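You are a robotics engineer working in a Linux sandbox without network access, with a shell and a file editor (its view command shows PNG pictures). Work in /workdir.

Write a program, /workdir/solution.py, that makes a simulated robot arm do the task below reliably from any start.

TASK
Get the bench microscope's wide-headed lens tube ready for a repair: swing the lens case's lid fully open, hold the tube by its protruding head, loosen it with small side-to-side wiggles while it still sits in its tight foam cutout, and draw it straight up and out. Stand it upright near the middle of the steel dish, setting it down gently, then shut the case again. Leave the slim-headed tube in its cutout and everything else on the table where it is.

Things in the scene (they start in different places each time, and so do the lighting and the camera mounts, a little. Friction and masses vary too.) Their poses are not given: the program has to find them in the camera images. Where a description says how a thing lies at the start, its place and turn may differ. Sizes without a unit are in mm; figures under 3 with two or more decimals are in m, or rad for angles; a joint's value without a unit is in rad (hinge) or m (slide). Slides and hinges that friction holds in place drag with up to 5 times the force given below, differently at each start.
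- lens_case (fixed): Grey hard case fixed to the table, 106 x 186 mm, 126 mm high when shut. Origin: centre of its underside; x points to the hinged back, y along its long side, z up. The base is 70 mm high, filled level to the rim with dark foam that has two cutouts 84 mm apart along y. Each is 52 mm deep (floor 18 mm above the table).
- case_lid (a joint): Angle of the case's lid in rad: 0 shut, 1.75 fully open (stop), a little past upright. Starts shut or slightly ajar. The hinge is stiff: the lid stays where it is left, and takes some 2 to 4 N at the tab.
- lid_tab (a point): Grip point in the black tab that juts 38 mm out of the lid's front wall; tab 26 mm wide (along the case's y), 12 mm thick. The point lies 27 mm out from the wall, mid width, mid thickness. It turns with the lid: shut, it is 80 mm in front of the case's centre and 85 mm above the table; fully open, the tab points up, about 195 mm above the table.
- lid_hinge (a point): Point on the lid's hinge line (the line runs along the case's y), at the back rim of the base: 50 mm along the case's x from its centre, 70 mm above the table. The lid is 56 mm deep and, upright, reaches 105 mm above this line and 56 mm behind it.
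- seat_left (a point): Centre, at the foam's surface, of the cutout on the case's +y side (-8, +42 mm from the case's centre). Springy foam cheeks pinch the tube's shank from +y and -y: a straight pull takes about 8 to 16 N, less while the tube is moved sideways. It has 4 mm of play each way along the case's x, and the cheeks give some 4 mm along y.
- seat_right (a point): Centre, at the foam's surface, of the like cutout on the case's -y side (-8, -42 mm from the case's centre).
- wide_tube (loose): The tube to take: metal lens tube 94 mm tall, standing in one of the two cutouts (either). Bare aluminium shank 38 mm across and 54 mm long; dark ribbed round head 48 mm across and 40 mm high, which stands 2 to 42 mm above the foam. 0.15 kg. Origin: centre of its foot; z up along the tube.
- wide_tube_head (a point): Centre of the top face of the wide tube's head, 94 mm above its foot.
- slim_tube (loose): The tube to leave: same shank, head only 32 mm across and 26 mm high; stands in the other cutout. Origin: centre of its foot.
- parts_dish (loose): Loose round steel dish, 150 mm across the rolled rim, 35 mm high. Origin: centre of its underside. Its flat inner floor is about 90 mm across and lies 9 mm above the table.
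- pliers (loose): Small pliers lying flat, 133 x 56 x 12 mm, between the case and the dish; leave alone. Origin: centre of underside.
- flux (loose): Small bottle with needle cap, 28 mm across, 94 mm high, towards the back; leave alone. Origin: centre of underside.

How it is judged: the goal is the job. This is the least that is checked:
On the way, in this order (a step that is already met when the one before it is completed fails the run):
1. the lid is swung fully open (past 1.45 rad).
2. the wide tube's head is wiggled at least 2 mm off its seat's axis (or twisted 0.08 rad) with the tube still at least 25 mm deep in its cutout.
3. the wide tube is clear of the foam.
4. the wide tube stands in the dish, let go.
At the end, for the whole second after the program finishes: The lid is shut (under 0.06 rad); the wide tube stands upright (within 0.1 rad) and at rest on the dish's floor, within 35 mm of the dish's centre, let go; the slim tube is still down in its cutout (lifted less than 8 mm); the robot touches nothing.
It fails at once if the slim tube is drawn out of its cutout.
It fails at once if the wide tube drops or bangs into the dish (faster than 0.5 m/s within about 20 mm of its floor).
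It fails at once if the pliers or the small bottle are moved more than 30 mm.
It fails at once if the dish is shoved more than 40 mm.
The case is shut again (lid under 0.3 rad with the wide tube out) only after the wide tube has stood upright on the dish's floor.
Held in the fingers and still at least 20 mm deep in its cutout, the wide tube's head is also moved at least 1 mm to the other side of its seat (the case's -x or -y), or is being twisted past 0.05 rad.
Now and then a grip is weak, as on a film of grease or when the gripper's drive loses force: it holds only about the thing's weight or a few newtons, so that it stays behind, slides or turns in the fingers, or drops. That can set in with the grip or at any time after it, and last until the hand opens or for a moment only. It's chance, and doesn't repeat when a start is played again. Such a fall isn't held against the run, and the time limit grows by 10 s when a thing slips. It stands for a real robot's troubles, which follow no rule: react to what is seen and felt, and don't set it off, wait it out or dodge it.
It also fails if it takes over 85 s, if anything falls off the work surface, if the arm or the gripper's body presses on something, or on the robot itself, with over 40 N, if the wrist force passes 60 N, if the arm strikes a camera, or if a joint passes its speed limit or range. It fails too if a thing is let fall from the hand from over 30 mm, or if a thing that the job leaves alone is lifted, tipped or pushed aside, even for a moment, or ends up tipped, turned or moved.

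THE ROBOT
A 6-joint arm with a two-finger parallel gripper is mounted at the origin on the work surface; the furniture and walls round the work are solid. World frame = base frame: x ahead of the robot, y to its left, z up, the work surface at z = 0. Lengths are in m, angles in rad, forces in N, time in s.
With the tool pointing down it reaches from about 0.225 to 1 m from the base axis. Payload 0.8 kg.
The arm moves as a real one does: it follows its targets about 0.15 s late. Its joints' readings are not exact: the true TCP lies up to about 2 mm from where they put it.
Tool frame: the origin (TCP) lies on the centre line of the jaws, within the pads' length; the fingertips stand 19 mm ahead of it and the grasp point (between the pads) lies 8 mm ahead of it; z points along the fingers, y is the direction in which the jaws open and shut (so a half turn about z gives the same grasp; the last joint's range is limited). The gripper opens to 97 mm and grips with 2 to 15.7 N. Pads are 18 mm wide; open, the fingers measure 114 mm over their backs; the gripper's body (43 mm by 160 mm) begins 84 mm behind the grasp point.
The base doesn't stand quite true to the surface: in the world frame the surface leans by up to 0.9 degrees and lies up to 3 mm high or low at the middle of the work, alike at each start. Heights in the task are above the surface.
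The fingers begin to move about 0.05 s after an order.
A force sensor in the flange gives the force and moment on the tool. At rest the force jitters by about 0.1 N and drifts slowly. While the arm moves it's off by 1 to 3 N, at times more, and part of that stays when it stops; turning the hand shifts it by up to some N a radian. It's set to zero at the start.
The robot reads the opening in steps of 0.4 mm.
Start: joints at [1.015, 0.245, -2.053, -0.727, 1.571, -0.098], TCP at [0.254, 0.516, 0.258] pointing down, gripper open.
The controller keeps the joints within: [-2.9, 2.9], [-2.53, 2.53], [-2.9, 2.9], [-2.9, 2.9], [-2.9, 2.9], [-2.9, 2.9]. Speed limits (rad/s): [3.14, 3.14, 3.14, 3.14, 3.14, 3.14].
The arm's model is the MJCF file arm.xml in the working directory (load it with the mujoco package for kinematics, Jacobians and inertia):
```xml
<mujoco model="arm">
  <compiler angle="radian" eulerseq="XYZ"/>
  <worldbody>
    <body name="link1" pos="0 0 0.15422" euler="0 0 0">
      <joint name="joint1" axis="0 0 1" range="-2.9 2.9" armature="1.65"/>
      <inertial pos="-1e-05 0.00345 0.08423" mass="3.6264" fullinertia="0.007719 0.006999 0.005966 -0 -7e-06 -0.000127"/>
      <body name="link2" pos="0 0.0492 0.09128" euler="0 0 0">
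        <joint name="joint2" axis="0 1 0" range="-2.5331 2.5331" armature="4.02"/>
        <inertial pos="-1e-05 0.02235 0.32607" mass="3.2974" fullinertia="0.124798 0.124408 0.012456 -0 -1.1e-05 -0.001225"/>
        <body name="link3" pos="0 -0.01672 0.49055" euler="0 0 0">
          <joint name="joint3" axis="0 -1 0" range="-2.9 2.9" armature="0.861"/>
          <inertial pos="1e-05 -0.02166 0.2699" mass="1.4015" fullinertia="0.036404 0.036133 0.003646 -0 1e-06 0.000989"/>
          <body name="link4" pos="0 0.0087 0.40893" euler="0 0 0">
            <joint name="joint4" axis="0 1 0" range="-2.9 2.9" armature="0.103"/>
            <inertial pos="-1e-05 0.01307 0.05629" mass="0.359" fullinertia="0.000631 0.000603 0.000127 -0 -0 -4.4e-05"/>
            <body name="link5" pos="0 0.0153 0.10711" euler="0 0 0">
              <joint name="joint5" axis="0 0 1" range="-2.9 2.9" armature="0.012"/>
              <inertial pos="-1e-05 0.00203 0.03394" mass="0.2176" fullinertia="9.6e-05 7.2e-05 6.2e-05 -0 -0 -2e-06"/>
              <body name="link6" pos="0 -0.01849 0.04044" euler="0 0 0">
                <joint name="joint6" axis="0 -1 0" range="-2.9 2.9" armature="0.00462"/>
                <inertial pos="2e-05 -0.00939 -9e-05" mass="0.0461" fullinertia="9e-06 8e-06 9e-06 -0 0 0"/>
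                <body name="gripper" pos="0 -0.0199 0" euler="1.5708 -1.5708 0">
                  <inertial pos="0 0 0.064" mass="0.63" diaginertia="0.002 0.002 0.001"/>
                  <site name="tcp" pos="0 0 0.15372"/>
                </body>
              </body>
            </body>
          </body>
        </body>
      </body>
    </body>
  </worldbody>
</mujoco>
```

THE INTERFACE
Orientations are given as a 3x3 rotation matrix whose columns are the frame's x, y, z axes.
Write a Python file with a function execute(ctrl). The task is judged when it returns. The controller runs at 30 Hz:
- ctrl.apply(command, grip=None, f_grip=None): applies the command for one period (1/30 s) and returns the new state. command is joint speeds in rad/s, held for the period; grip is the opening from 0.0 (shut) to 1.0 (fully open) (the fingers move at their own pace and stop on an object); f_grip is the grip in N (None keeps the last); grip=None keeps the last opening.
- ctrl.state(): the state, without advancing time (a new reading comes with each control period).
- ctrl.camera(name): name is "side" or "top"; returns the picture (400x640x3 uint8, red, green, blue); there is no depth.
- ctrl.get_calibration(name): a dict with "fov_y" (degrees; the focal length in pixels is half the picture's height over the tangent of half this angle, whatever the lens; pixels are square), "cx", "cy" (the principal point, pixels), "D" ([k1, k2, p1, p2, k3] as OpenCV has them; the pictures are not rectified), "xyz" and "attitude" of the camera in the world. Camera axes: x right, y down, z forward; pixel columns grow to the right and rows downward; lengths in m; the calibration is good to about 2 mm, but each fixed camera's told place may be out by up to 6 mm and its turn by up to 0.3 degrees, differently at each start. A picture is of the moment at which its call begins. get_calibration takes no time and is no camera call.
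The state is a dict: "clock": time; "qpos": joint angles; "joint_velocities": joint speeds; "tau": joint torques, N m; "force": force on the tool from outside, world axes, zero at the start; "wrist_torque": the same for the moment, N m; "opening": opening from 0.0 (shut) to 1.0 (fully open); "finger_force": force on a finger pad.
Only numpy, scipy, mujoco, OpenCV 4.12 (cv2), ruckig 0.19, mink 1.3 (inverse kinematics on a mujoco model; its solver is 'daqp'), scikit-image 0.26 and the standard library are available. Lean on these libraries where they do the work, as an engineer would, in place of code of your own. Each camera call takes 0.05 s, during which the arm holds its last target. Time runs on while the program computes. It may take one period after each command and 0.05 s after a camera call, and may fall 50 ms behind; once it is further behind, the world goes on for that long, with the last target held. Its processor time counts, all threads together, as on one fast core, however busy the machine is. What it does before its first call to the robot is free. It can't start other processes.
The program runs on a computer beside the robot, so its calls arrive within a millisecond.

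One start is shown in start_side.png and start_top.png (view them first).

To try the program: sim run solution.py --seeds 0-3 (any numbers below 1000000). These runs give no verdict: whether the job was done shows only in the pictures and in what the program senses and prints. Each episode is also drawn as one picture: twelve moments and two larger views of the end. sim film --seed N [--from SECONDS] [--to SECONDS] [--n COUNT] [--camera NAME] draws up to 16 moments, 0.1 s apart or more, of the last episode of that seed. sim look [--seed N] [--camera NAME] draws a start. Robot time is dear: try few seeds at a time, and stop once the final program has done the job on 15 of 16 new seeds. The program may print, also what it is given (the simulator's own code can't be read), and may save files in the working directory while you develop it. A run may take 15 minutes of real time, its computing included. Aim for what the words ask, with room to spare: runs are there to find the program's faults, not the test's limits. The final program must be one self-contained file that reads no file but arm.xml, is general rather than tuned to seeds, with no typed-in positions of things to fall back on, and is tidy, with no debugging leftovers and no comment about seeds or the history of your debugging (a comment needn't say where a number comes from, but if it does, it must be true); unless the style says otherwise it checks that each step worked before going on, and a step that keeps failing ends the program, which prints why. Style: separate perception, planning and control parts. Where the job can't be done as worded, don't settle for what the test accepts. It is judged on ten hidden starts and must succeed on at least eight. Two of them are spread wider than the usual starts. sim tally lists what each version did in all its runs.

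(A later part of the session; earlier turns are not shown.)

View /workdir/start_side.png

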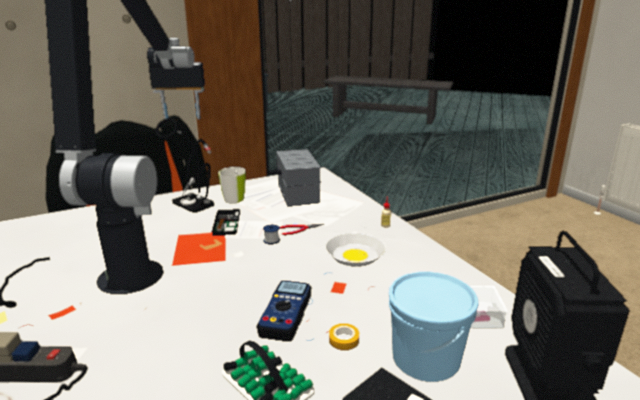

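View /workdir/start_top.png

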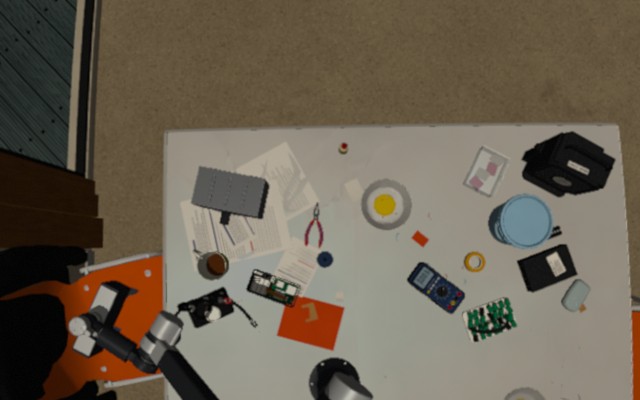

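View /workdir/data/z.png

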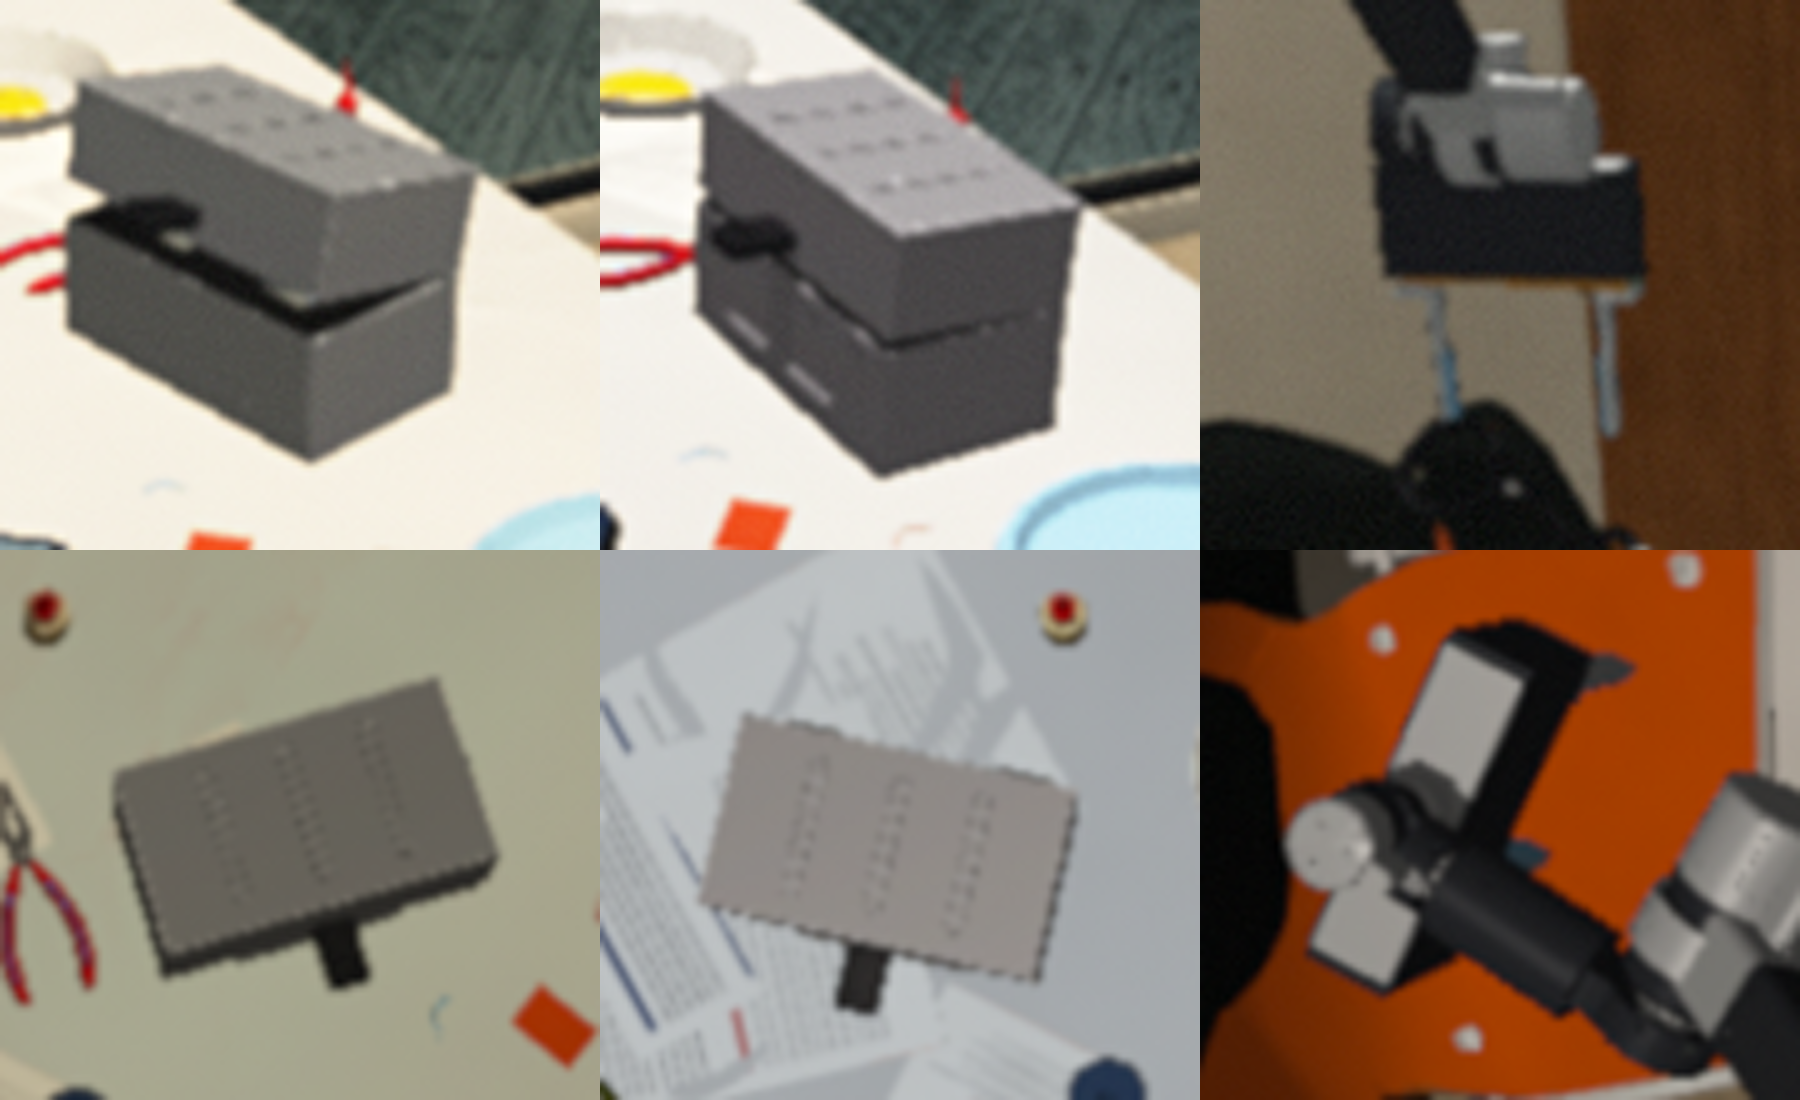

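```bash
cd /workdir; mkdir -p src; cat > src/a_head.py <<'E'
"""Take the wide lens tube out of its case, stand it in the dish and shut the case.

Perception fits the known shapes to the two cameras' pictures, planning turns the
fitted poses into hand poses, control moves the hand by position and by feel, and
the job at the end of the file runs the steps and checks each of them.
"""
import itertools
import os
from dataclasses import dataclass, replace

import cv2
import mink
import mujoco
import numpy as np
import ruckig
from scipy import ndimage, optimize
from scipy.spatial.transform import Rotation

# ------------------------------------------------------------------ shapes (m, rad)

HINGE = np.array([0.050, 0.0, 0.070])
LID_STOP = 1.75
# Boxes as (low corner, high corner) in the case's frame, with the lid shut.
BASE_BOX = np.array([[-0.050, -0.090, 0.000], [0.050, 0.090, 0.070]])
LID_BOX = np.array([[-0.053, -0.093, 0.070], [0.053, 0.093, 0.126]])
TAB_BOX = np.array([[-0.091, -0.013, 0.079], [-0.053, 0.013, 0.091]])
TAB_WIDTH = 0.026
SEAT_X, SEAT_Y, SEAT_FLOOR, FOAM_TOP = -0.008, 0.042, 0.018, 0.070
TUBE_HEIGHT, HEAD_HEIGHT, HEAD_WIDTH, SHANK_WIDTH = 0.094, 0.040, 0.048, 0.038
SLIM_HEIGHT, SLIM_WIDTH = 0.080, 0.032
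DISH_RADIUS, DISH_HEIGHT, DISH_FLOOR = 0.075, 0.035, 0.009
UP = np.array([0.0, 0.0, 1.0])


class StepFailed(Exception):
    """A step cannot be completed; the text says why."""


def rot_z(angle):
    c, s = np.cos(angle), np.sin(angle)
    return np.array([[c, -s, 0.0], [s, c, 0.0], [0.0, 0.0, 1.0]])


def rot_y(angle):
    c, s = np.cos(angle), np.sin(angle)
    return np.array([[c, 0.0, s], [0.0, 1.0, 0.0], [-s, 0.0, c]])


@dataclass(frozen=True)
class Case:
    """Pose of the case and angle of its lid."""
    origin: np.ndarray
    yaw: float
    lid: float

    @property
    def axes(self):
        return rot_z(self.yaw)

    def world(self, points):
        return self.origin + np.asarray(points) @ self.axes.T

    def local(self, points):
        return (np.asarray(points) - self.origin) @ self.axes

    def on_lid(self, points, lid=None):
        """World places of points fixed to the lid (given as they lie when it is shut)."""
        turn = rot_y(self.lid if lid is None else lid)
        return self.world(HINGE + (np.asarray(points) - HINGE) @ turn.T)

    def seat(self, side, height):
        return self.world([SEAT_X, side * SEAT_Y, height])

E
cat > src/b_percept.py <<'E'

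# ----------------------------------------------------------------------- perception

class View:
    """One picture with its camera's geometry."""

    def __init__(self, picture, calibration, shift=(0.0, 0.0)):
        self.image = np.asarray(picture, np.float32)
        self.place = np.asarray(calibration["xyz"], float)
        self.attitude = np.asarray(calibration["attitude"], float)
        self.distortion = np.asarray(calibration["D"], float)
        self.focal = self.image.shape[0] / 2 / np.tan(np.radians(calibration["fov_y"]) / 2)
        self.matrix = np.array([[self.focal, 0, calibration["cx"] + shift[0]],
                                [0, self.focal, calibration["cy"] + shift[1]], [0, 0, 1]])

    def project(self, points):
        """Pixels of world points. (cv2.projectPoints is too slow for whole maps.)"""
        p = (np.asarray(points) - self.place) @ self.attitude
        x, y = p[..., 0] / p[..., 2], p[..., 1] / p[..., 2]
        k1, k2, p1, p2, k3 = self.distortion
        r2 = x * x + y * y
        gain = 1 + r2 * (k1 + r2 * (k2 + r2 * k3))
        u = x * gain + 2 * p1 * x * y + p2 * (r2 + 2 * x * x)
        v = y * gain + 2 * p2 * x * y + p1 * (r2 + 2 * y * y)
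        return np.stack([u, v], -1) * self.focal + self.matrix[:2, 2]

    def sample(self, pixels):
        """Colours at an (n, m, 2) array of pixels."""
        return cv2.remap(self.image, pixels.astype(np.float32), None, cv2.INTER_LINEAR,
                         borderMode=cv2.BORDER_REPLICATE)


class PlanMap:
    """A picture redrawn as a plan of the work area at one height (rows: x, columns: y)."""
    CELL = 0.0025
    XS = np.arange(0.15, 0.90, CELL)
    YS = np.arange(-0.60, 0.60, CELL)

    def __init__(self, view, height):
        x, y = np.meshgrid(self.XS, self.YS, indexing="ij")
        self.points = np.stack([x, y, np.full_like(x, height)], -1)
        self.image = view.sample(view.project(self.points))

    def peaks(self, score, count, spacing):
        """Cells of the strongest local maxima of a score map."""
        best = ndimage.maximum_filter(score, int(spacing / self.CELL))
        cells = np.argwhere((score == best) & (score > 0))
        return [tuple(c) for c in cells[np.argsort(-score[tuple(cells.T)])[:count]]]


def box_edges(box, spacing=0.018):
    """Short pieces of a box's twelve edges, as an (n, 2, 3) array of end points."""
    pieces = []
    for axis in range(3):
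        others = [a for a in range(3) if a != axis]
        length = box[1, axis] - box[0, axis]
        cuts = np.linspace(box[0, axis] + 0.003, box[1, axis] - 0.003, max(1, round(length / spacing)) + 1)
        for corner in itertools.product((0, 1), repeat=2):
            for ends in zip(cuts, cuts[1:]):
                piece = np.empty((2, 3))
                piece[:, axis] = ends
                piece[:, others] = box[corner, others]
                pieces.append(piece)
    return np.array(pieces)


BASE_EDGES = box_edges(BASE_BOX)
LID_EDGES = np.concatenate([box_edges(LID_BOX), box_edges(TAB_BOX, 0.010)])


def case_edges(case):
    return np.concatenate([case.world(BASE_EDGES), case.on_lid(LID_EDGES)])


def hidden_by_case(case, eye, points):
    """Which world points the case's own boxes hide from an eye."""
    hidden = np.zeros(len(points), bool)
    for box, angle in ((BASE_BOX, 0.0), (LID_BOX, case.lid), (TAB_BOX, case.lid)):
        start = HINGE + (case.local(points) - HINGE) @ rot_y(angle)
        ray = HINGE + (case.local(eye) - HINGE) @ rot_y(angle) - start
        crossings = (box[:, None] + [[[2e-4]], [[-2e-4]]] - start) / (ray + 1e-12)
        enter, leave = crossings.min(0).max(1), crossings.max(0).min(1)
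        hidden |= (leave > enter) & (leave > 0)
    return hidden


def edge_profiles(view, pieces, offsets):
    """Contrast across each edge piece at sideways pixel offsets; also its middle and normal."""
    ends = view.project(pieces)
    along = ends[:, 1] - ends[:, 0]
    normal = along[:, ::-1] * [1, -1] / (np.linalg.norm(along, axis=1, keepdims=True) + 1e-9)
    stations = ends[:, :1] + np.linspace(0.1, 0.9, 4)[:, None] * along[:, None]
    pixels = (stations[:, :, None] + offsets[:, None] * normal[:, None, None]).reshape(len(ends), -1, 2)
    step = view.sample(pixels + 0.7 * normal[:, None]) - view.sample(pixels - 0.7 * normal[:, None])
    step = step.reshape(len(ends), 4, len(offsets), 3).mean(1)
    return np.sqrt((step ** 2).mean(-1)), ends.mean(1), normal


def edge_support(view, case, rows=slice(None)):
    """Share of the case's visible edges that show in the picture."""
    pieces = case_edges(case)[rows]
    pieces = pieces[~hidden_by_case(case, view.place, pieces.mean(1))]
    contrast = edge_profiles(view, pieces, np.array([-0.5, 0.0, 0.5]))[0].max(1)
    return np.mean(contrast ** 2 / (contrast ** 2 + 12.0 ** 2))


def match_edges(view, case, shift, reach):
    """Pair the case's visible edge pieces with the nearest strong edges in the picture."""
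    pieces = case_edges(case)
    rows = np.flatnonzero(~hidden_by_case(case, view.place, pieces.mean(1)))
    offsets = np.arange(-reach, reach + 0.01, 0.25)
    contrast, middle, normal = edge_profiles(view.shifted(shift), pieces[rows], offsets)
    crest = (contrast > np.roll(contrast, 1, 1)) & (contrast >= np.roll(contrast, -1, 1)) & (contrast > 5)
    crest[:, [0, -1]] = False
    merit = crest * np.sqrt(contrast) * np.exp(-(offsets / reach) ** 2)
    found = merit.max(1) > 0
    spots = middle + offsets[merit.argmax(1), None] * normal
    return rows[found], spots[found], normal[found]


def fit_case(top, side, guess):
    """Refine a guess on both pictures. Each camera gets a pixel shift for its mounting error."""
    views = (top, side)

    def unpack(p):
        return Case(p[:3].copy(), p[3], p[4]), p[5:].reshape(2, 2)

    def misfit(p, matches):
        case, shifts = unpack(p)
        middles = case_edges(case).mean(1)
        gaps = [((view.project(middles[rows]) + shift - spots) * normal).sum(1)
                for view, shift, (rows, spots, normal) in zip(views, shifts, matches)]
        gaps = np.concatenate(gaps)
        return np.concatenate([gaps / (0.25 + gaps ** 2) ** 0.25, p[5:] / 1.5, [p[2] / 0.003]])

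    p = np.r_[guess.origin, guess.yaw, guess.lid, np.zeros(4)]
    for reach in (6, 5, 4, 3, 2, 2):
        case, shifts = unpack(p)
        matches = [match_edges(view, case, shift, reach) for view, shift in zip(views, shifts)]
        p = optimize.least_squares(misfit, p, args=(matches,), method="lm", max_nfev=45).x
        p[4] = max(p[4], 0.0)
    case, shifts = unpack(p)
    support = [edge_support(view.shifted(shift), case) for view, shift in zip(views, shifts)]
    return case, shifts, support


def case_guesses(top, count=3):
    """Likely poses of the shut case: a plain grey rectangle with a dark tab at one side."""
    plan = PlanMap(top, 0.12)
    grey = np.log(plan.image.mean(-1) + 10)
    tint = np.ptp(plan.image, axis=-1) / (plan.image.mean(-1) + 10)
    slope = np.hypot(cv2.Sobel(grey, -1, 1, 0), cv2.Sobel(grey, -1, 0, 1)) / 8
    edgy = slope / (slope + 0.03)
    span = np.arange(-52, 53) * plan.CELL
    dx, dy = np.meshgrid(span, span, indexing="ij")
    yaws = np.arange(-1.0, 1.01, 0.1)
    scores = []
    for yaw in yaws:
        x = dx * np.cos(yaw) + dy * np.sin(yaw)
        y = np.abs(dy * np.cos(yaw) - dx * np.sin(yaw))

        def mean(image, region):
            return cv2.filter2D(image, -1, (region / region.sum()).astype(np.float32))

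        beside_wall = np.abs(x + 0.078) < 0.007
        inside = (np.abs(x) < 0.038) & (y < 0.080)
        outline = np.abs(np.maximum(np.abs(x) - LID_BOX[1, 0], y - LID_BOX[1, 1])) < 0.003
        tab = mean(grey, beside_wall & (np.abs(y - 0.030) < 0.010)) - mean(grey, beside_wall & (y < 0.008))
        scores.append(0.6 * np.minimum(tab, 0.7) + mean(edgy, outline) - mean(edgy + tint, inside))
    scores = np.array(scores)
    return [Case(plan.points[cell] * [1, 1, 0], yaws[scores[(slice(None), *cell)].argmax()], 0.0)
            for cell in plan.peaks(scores.max(0), count, 0.08)]
E
python - <<'E'
import re
s=open('/workdir/src/b_percept.py').read()
s=s.replace('''    def project(self, points):''','''    def shifted(self, shift):
        """The same view with its principal point moved by some pixels."""
        other = copy.copy(self)
        other.matrix = self.matrix + np.c_[np.zeros((3, 2)), [*shift, 0.0]]
        return other

    def project(self, points):''').replace("calibration, shift=(0.0, 0.0))","calibration)").replace(' + shift[0]','').replace(' + shift[1]','')
open('/workdir/src/b_percept.py','w').write(s)
s=open('/workdir/src/a_head.py').read().replace("import itertools","import copy\nimport itertools")
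open('/workdir/src/a_head.py','w').write(s)
E
cat > tp.py <<'E'
import pickle,time,sys
exec(open('src/a_head.py').read()+open('src/b_percept.py').read())
def load(s):
    d=pickle.load(open(f'data/start_{s:03d}.pkl','rb'))
    return [View(np.mean(d[c],0),d['cal_'+c]) for c in('top','side')]
def draw(v,case,k=4,w=120,h=120):
    c=v.project(case.world([0,0,.07])).astype(int); x0,y0=c[0]-w//2,c[1]-h//2
    im=cv2.resize(v.image[y0:y0+h,x0:x0+w,::-1].astype(np.uint8),None,fx=k,fy=k,interpolation=cv2.INTER_CUBIC)
    P=case_edges(case); P=P[~hidden_by_case(case,v.place,P.mean(1))]
    for p in v.project(P.mean(1)):
        q=(p-[x0,y0]+.5)*k-.5
        cv2.circle(im,tuple(np.round(q).astype(int)),1,(0,0,255),-1)
    return im
if __name__=='__main__':
  np.set_printoptions(precision=3,suppress=True,linewidth=200)
  ims=[]
  for s in range(24):
    top,side=load(s); t=time.process_time()
    G=case_guesses(top); t1=time.process_time()
    R=[fit_case(top,side,replace(g,lid=l)) for g in G[:2] for l in (0.02,0.12,0.22)]
    t2=time.process_time()
    b=max(R,key=lambda r:sum(r[2]))
    print(s,'%.2f %.2f'%(t1-t,t2-t1),b[0].origin,'%.3f %.3f'%(b[0].yaw,b[0].lid),b[1].ravel(),np.array(b[2]),np.array([sum(r[2]) for r in R]),np.array([r[0].lid for r in R[:3]]))
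    ims.append(np.hstack([draw(v.shifted(sh),b[0]) for v,sh in zip((top,side),b[1])]))
  for j in range(3): cv2.imwrite(f'data/fit{j}.png',np.vstack([np.hstack(ims[j*8+i*2:j*8+i*2+2]) for i in range(4)]))
E
OMP_NUM_THREADS=1 python tp.py
```

View /workdir/data/fit0.png

```text
0 0.62 0.76 [ 0.57   0.216 -0.001] -0.298 0.137 [ 1.001 -0.201 -1.334  0.024] [0.907 0.787] [1.693 1.694 1.693 0.722 0.775 0.802] [0.138 0.137 0.139]
1 0.61 0.75 [ 0.521 -0.102 -0.002] 0.268 0.187 [-1.112  2.184  2.183  1.273] [0.897 0.822] [1.719 1.72  1.719 0.667 0.713 0.799] [0.187 0.187 0.188]
2 0.59 0.85 [ 0.537 -0.157 -0.001] 0.048 0.058 [ 0.447  0.447 -0.003  0.105] [0.906 0.767] [1.672 1.672 1.672 0.724 0.797 0.845] [0.058 0.057 0.058]
3 0.60 0.91 [0.6   0.225 0.002] -0.253 0.152 [ 0.363  0.053 -1.582 -1.851] [0.895 0.83 ] [1.724 1.725 1.722 0.484 0.492 0.414] [0.153 0.152 0.151]
4 0.61 0.81 [ 0.474 -0.272 -0.002] -0.132 0.020 [ 0.632  0.085 -0.088 -0.632] [0.872 0.765] [0.478 0.545 0.516 1.635 1.638 1.467] [0.026 0.261 0.306]
5 0.60 0.75 [ 0.499  0.135 -0.001] -0.261 0.031 [ 0.201  0.785  0.242 -0.328] [0.88  0.774] [1.653 1.655 1.648 0.603 0.445 0.481] [0.031 0.031 0.032]
6 0.59 0.76 [0.477 0.167 0.   ] -0.081 0.091 [ 1.941  1.094  0.13  -1.997] [0.859 0.838] [1.697 1.698 1.697 0.558 0.539 0.516] [0.091 0.091 0.091]
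7 0.61 0.85 [0.534 0.18  0.   ] 0.166 0.058 [0.417 0.823 0.374 0.126] [0.889 0.718] [1.607 1.606 1.607 0.526 0.452 0.429] [0.058 0.056 0.059]
8 0.60 0.83 [ 0.523 -0.156 -0.   ] -0.166 0.008 [ 0.986 -0.649 -1.511  0.246] [0.894 0.735] [1.628 1.627 1.221 0.521 0.477 0.488] [0.008 0.009 0.154]
9 0.61 0.88 [ 0.449 -0.257 -0.003] 0.163 0.201 [ 1.481 -1.408 -2.036  0.652] [0.832 0.704] [1.277 1.536 1.122 0.464 0.468 0.518] [0.128 0.201 0.182]
10 0.60 0.84 [0.499 0.218 0.001] -0.216 0.197 [ 1.237  0.132 -1.14  -1.972] [0.882 0.791] [1.672 1.672 1.673 1.01  1.026 1.015] [0.196 0.197 0.197]
11 0.62 0.78 [0.581 0.111 0.002] -0.281 0.116 [ 0.951  1.998  0.652 -1.983] [0.916 0.756] [1.672 1.671 1.672 0.679 0.744 0.759] [0.115 0.116 0.116]
12 0.61 0.84 [ 0.473 -0.285 -0.002] -0.197 0.183 [ 1.567  0.702 -1.042  1.274] [0.843 0.78 ] [1.623 1.622 1.622 0.784 0.817 0.801] [0.183 0.185 0.185]
13 0.61 0.84 [ 0.59  -0.246 -0.001] -0.145 0.111 [-0.027 -0.307 -0.767  0.344] [0.781 0.74 ] [1.522 1.521 1.52  1.03  1.039 1.034] [0.111 0.111 0.11 ]
14 0.63 0.78 [ 0.577 -0.076 -0.002] 0.221 0.089 [-0.688  1.27   0.217  1.331] [0.914 0.805] [1.717 1.718 1.719 0.724 0.766 0.78 ] [0.087 0.089 0.089]
15 0.63 0.91 [0.567 0.134 0.   ] -0.280 0.211 [ 0.496  1.135 -0.321  0.565] [0.834 0.874] [1.708 1.707 1.691 1.104 1.024 1.046] [0.211 0.225 0.201]
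16 0.64 0.86 [ 0.557 -0.231 -0.   ] -0.097 0.082 [ 0.378  1.194  0.478 -0.243] [0.857 0.732] [1.587 1.586 1.589 0.623 0.538 0.514] [0.081 0.081 0.082]
17 0.63 0.72 [ 0.496  0.258 -0.001] -0.082 0.086 [ 0.819  0.674 -0.027  0.039] [0.887 0.768] [1.655 1.655 1.655 0.576 0.472 0.493] [0.086 0.086 0.084]
18 0.61 0.77 [ 0.565 -0.174  0.   ] -0.253 0.010 [ 0.012  0.056 -0.494 -0.059] [0.889 0.782] [1.671 1.671 1.407 0.698 0.786 0.801] [0.01  0.01  0.092]
19 0.60 0.82 [ 0.502 -0.127 -0.002] -0.264 0.101 [ 0.06   0.412 -0.549  0.653] [0.899 0.821] [1.72  1.719 1.72  0.692 0.799 0.769] [0.101 0.101 0.1  ]
20 0.63 0.81 [ 0.471 -0.301 -0.   ] 0.014 0.029 [ 2.682  0.67  -0.147  1.096] [0.799 0.729] [1.522 1.518 1.527 0.607 0.527 0.531] [0.029 0.029 0.029]
21 0.61 0.89 [ 0.514  0.145 -0.001] -0.252 0.014 [ 1.013 -1.015 -0.846  1.926] [0.86  0.848] [1.708 1.707 1.262 0.73  0.74  0.812] [0.014 0.013 0.254]
22 0.62 0.92 [ 0.574 -0.135  0.   ] 0.091 0.109 [ 0.582  1.233 -0.104 -0.399] [0.908 0.697] [1.605 1.605 1.605 0.597 0.527 0.423] [0.109 0.108 0.109]
23 0.64 0.81 [0.556 0.277 0.   ] -0.242 0.174 [ 0.934 -0.126 -1.787 -1.093] [0.849 0.804] [1.653 1.652 1.652 0.47  0.448 0.403] [0.174 0.173 0.173]
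```

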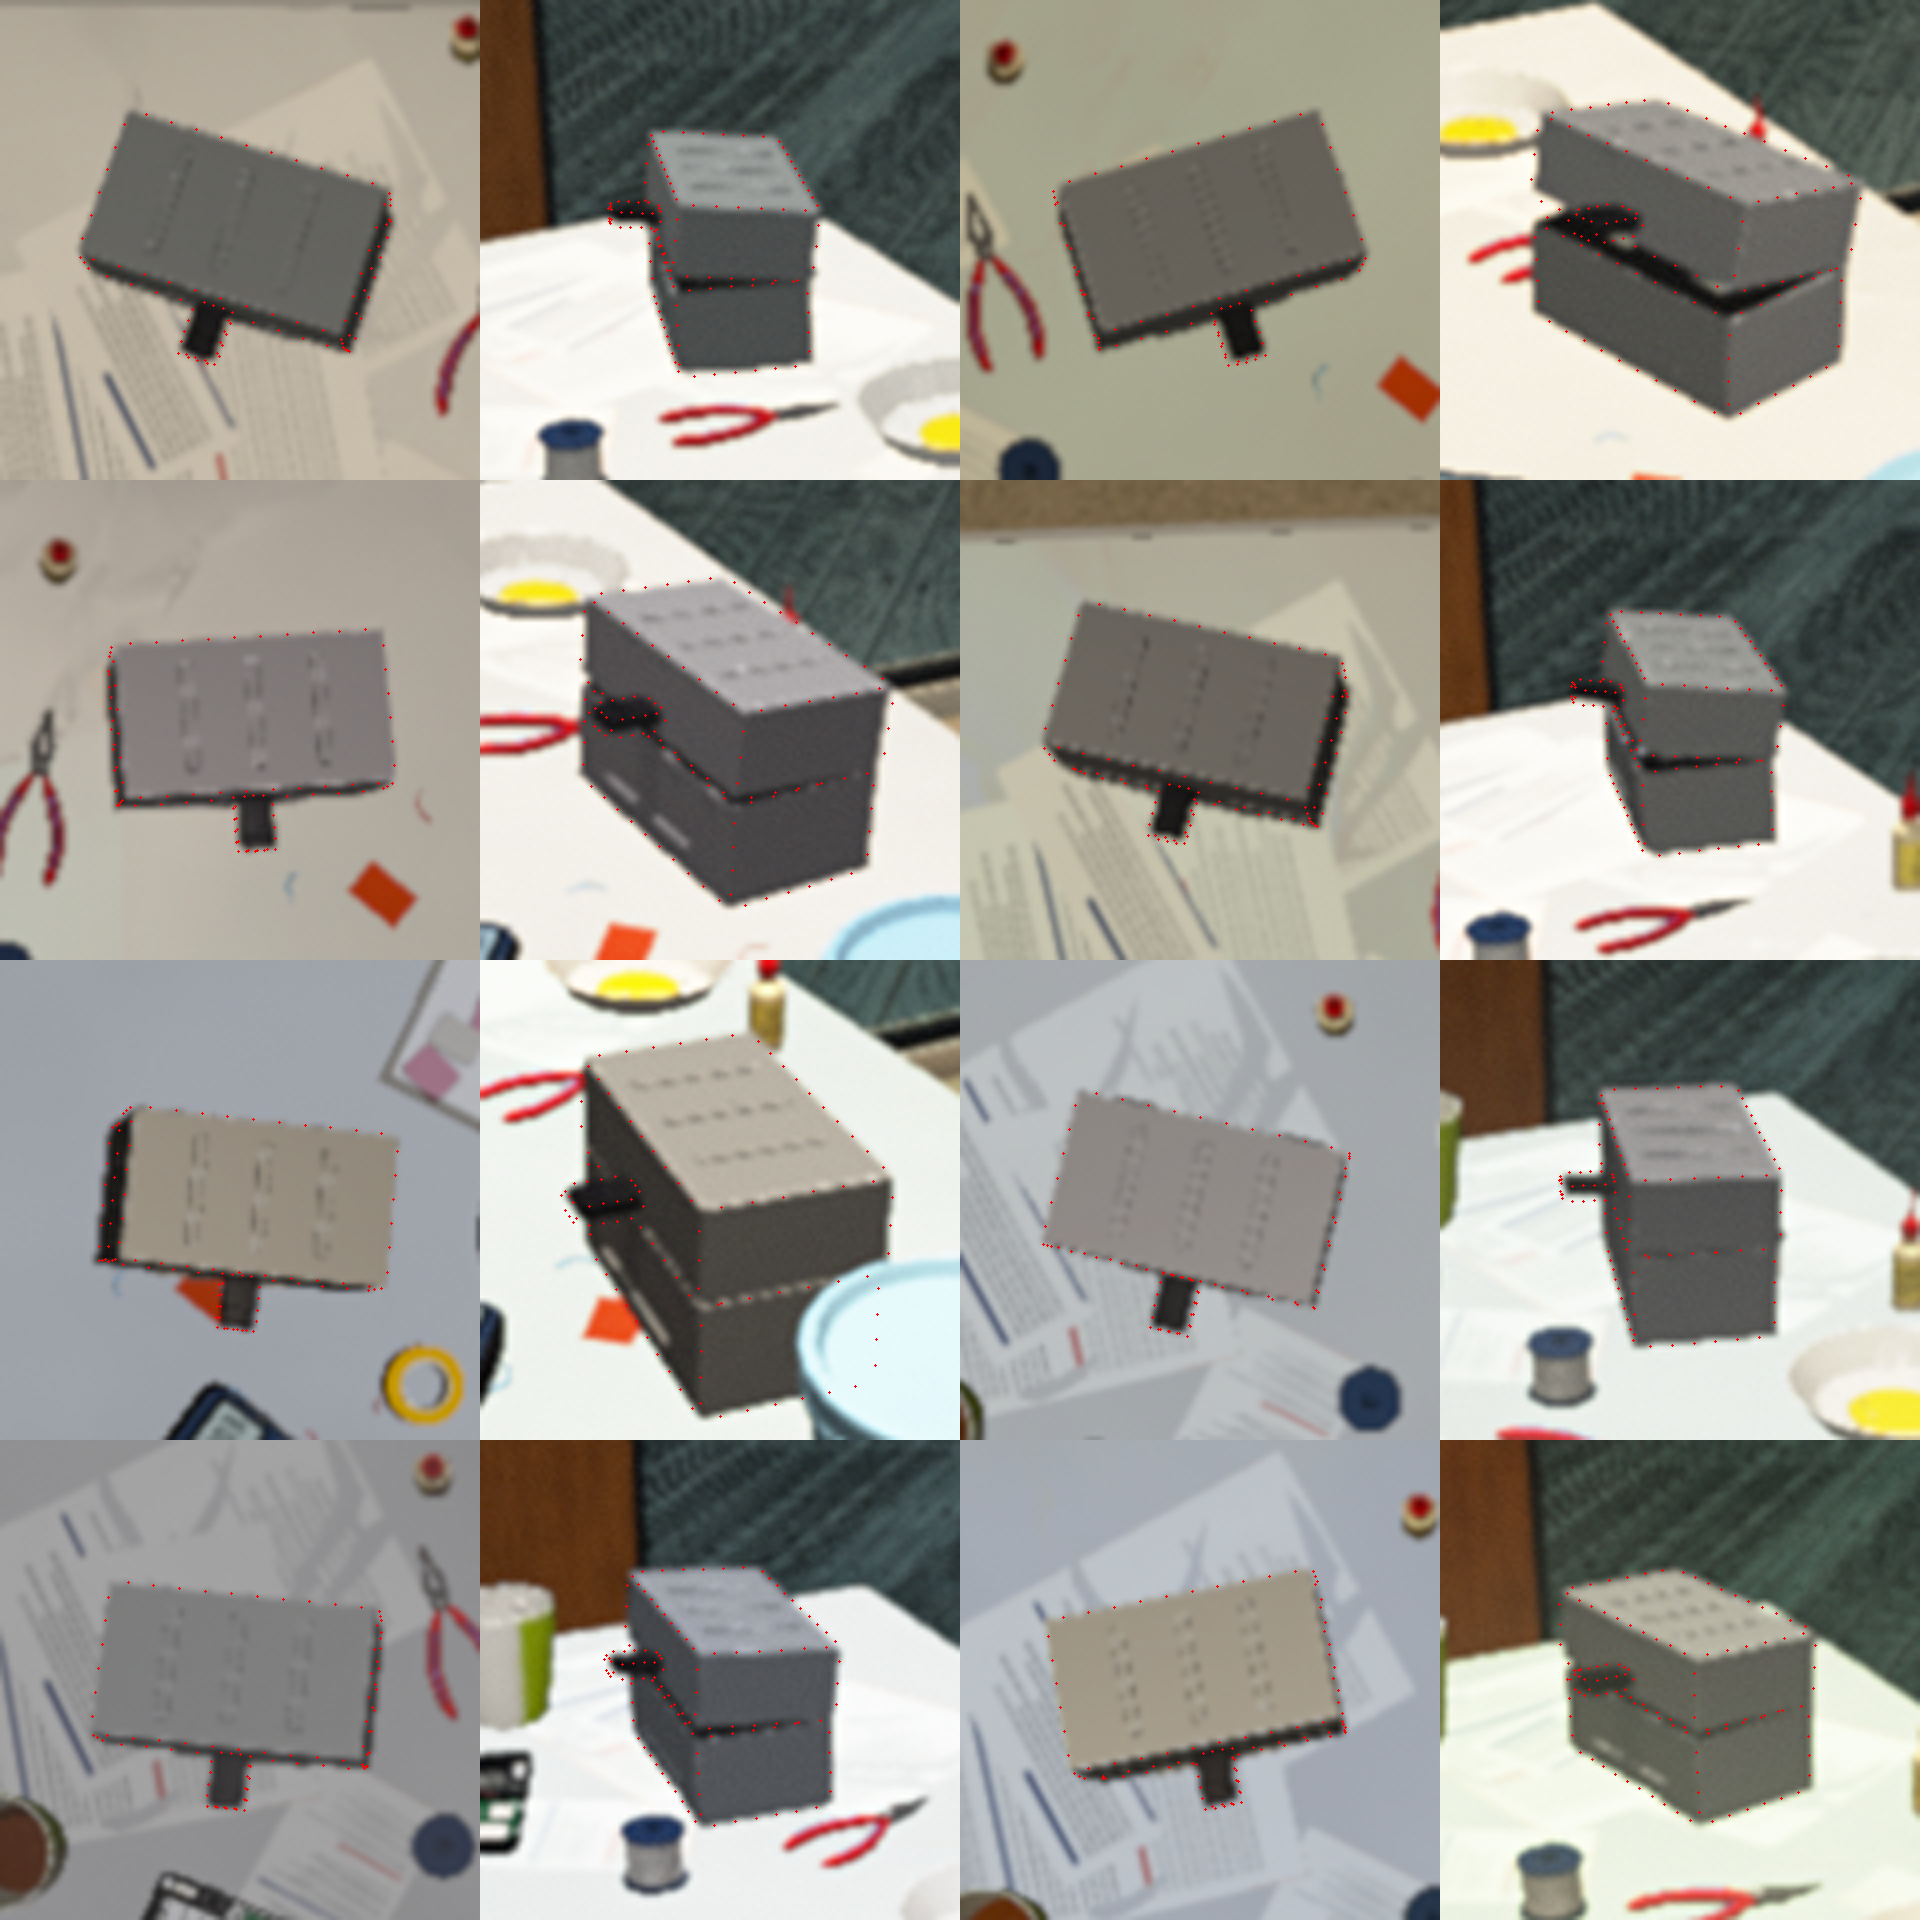

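```bash
cd /workdir; cat > src/d_control.py <<'E'

# -------------------------------------------------------------------------- control

DT = 1 / 30
GRASP_AHEAD, TIP_AHEAD = 0.008, 0.011   # grasp point ahead of the TCP; fingertips ahead of that
MAX_OPENING, MAX_GRIP = 0.097, 15.7


def hand_pose(point, yaw, tilt=0.0):
    """Grasp point, turn about the vertical, and tilt about the jaws' axis (0: pointing down)."""
    return np.r_[point, yaw, tilt]


class Kinematics:
    def __init__(self):
        here = os.path.dirname(os.path.abspath(globals().get("__file__", "")))
        model = mujoco.MjModel.from_xml_path("arm.xml" if os.path.exists("arm.xml") else os.path.join(here, "arm.xml"))
        self.config = mink.Configuration(model)
        self.task = mink.FrameTask("tcp", "site", position_cost=1.0, orientation_cost=0.3)
        self.limits = [mink.ConfigurationLimit(model)]
        self.down = np.diag([-1.0, 1.0, -1.0])

    def forward(self, q):
        self.config.update(q)
        frame = self.config.get_transform_frame_to_world("tcp", "site")
        axes = frame.rotation().as_matrix()
        turn = axes @ self.down
        return hand_pose(frame.translation() + GRASP_AHEAD * axes[:, 2],
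                         np.arctan2(-turn[0, 1], turn[1, 1]), np.arctan2(-turn[2, 0], turn[2, 2]))

    def inverse(self, pose, q, rounds=3):
        """Joint angles near q for a hand pose, and the error that is left."""
        axes = rot_z(pose[3]) @ rot_y(pose[4]) @ self.down
        self.task.set_target(mink.SE3.from_rotation_and_translation(
            mink.SO3.from_matrix(axes), pose[:3] - GRASP_AHEAD * axes[:, 2]))
        self.config.update(q)
        for _ in range(rounds):
            step = mink.solve_ik(self.config, [self.task], 1.0, "daqp", damping=1e-5, limits=self.limits)
            self.config.integrate_inplace(step, 1.0)
        return self.config.q, np.linalg.norm(self.task.compute_error(self.config))


def ramp(start, goal, speed, acceleration):
    """Samples, one per period, of a smooth straight move from rest to rest."""
    start, goal = np.atleast_1d(start).astype(float), np.atleast_1d(goal).astype(float)
    request, result = ruckig.InputParameter(len(start)), ruckig.Trajectory(len(start))
    request.current_position, request.target_position = start, goal
    request.max_velocity = np.broadcast_to(speed, start.shape)
    request.max_acceleration = np.broadcast_to(acceleration, start.shape)
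    request.max_jerk = 6 * np.broadcast_to(acceleration, start.shape)
    request.synchronization = ruckig.Synchronization.Phase
    ruckig.Ruckig(len(start)).calculate(request, result)
    times = np.linspace(0, result.duration, int(result.duration / DT) + 2)[1:]
    return [np.array(result.at_time(t)[0]) for t in times]
E
python - <<'E'
exec(open('/workdir/src/a_head.py').read()+open('/workdir/src/d_control.py').read())
import time
np.set_printoptions(precision=3,suppress=True)
k=Kinematics(); q0=np.array([1.015, 0.245, -2.053, -0.727, 1.571, -0.098]); print(k.forward(q0))
for p in [(.42,-.3,.085,.2,-.35),(.42,.2,.085,-.3,-.35),(.35,0,.085,0,-.35),(.72,.28,.195,-.3,.7),(.72,.28,.195,-.3,.9),(.77,.33,.195,-.3,.7),(.55,.25,.1,-.3+1.57,0),(.55,.25,.1,-.3-1.57,0),(.55,-.25,.1,-.3-1.57,0)]:
    q=q0
    for pp in np.linspace(k.forward(q0),p,30): q,e=k.inverse(pp,q)
    d=k.config.data
    print(p,q,e,d.body('link4').xpos,d.body('link5').xpos)
t=time.time();k.inverse(pp,q);print(time.time()-t)
print(len(ramp([0,0],[0,0],1,1)))
E
```

```text
[ 0.254  0.516  0.249 -2.029 -0.   ]
(0.42, -0.3, 0.085, 0.2, -0.35) [-0.384  0.647 -2.482 -1.868  1.417 -2.9  ] 0.8783094540172575 [ 0.294 -0.075  0.228] [ 0.395 -0.099  0.261]
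(0.42, 0.2, 0.085, -0.3, -0.35) [ 0.42   0.628 -2.555 -1.88   1.343 -2.452] 3.8788757745534683e-10 [0.231 0.148 0.234] [0.319 0.204 0.262]
(0.35, 0, 0.085, 0, -0.35) [ 0.067  0.871 -2.87  -2.505  1.433 -2.9  ] 0.2181813601559456 [0.141 0.051 0.224] [0.241 0.073 0.259]
(0.72, 0.28, 0.195, -0.3, 0.7) [ 0.215  0.853 -1.048  0.302  1.894 -2.733] 4.3787725299315074e-09 [0.73  0.202 0.435] [0.811 0.235 0.372]
(0.72, 0.28, 0.195, -0.3, 0.9) [ 0.2    0.963 -0.847  0.596  1.956 -2.814] 1.5534227485719544e-08 [0.776 0.199 0.429] [0.843 0.228 0.349]
(0.77, 0.33, 0.195, -0.3, 0.7) [ 0.256  1.01  -0.738  0.443  1.918 -2.698] 3.8116786354202194e-08 [0.781 0.247 0.434] [0.861 0.284 0.372]
(0.55, 0.25, 0.1, 1.27, 0) [ 0.641  0.565 -2.036 -0.873  1.227 -2.9  ] 0.9275454310385687 [0.354 0.316 0.309] [0.43  0.391 0.292]
(0.55, 0.25, 0.1, -1.87, 0) [ 0.333  0.561 -2.089 -1.08   1.571 -0.939] 1.0104476502430477e-11 [0.416 0.187 0.3  ] [0.512 0.237 0.3  ]
(0.55, -0.25, 0.1, -1.87, 0) [-0.52   0.561 -2.089 -1.08   1.571 -1.792] 2.689946524283527e-10 [ 0.414 -0.19   0.3  ] [ 0.515 -0.23   0.3  ]
0.00024080276489257812
1
```

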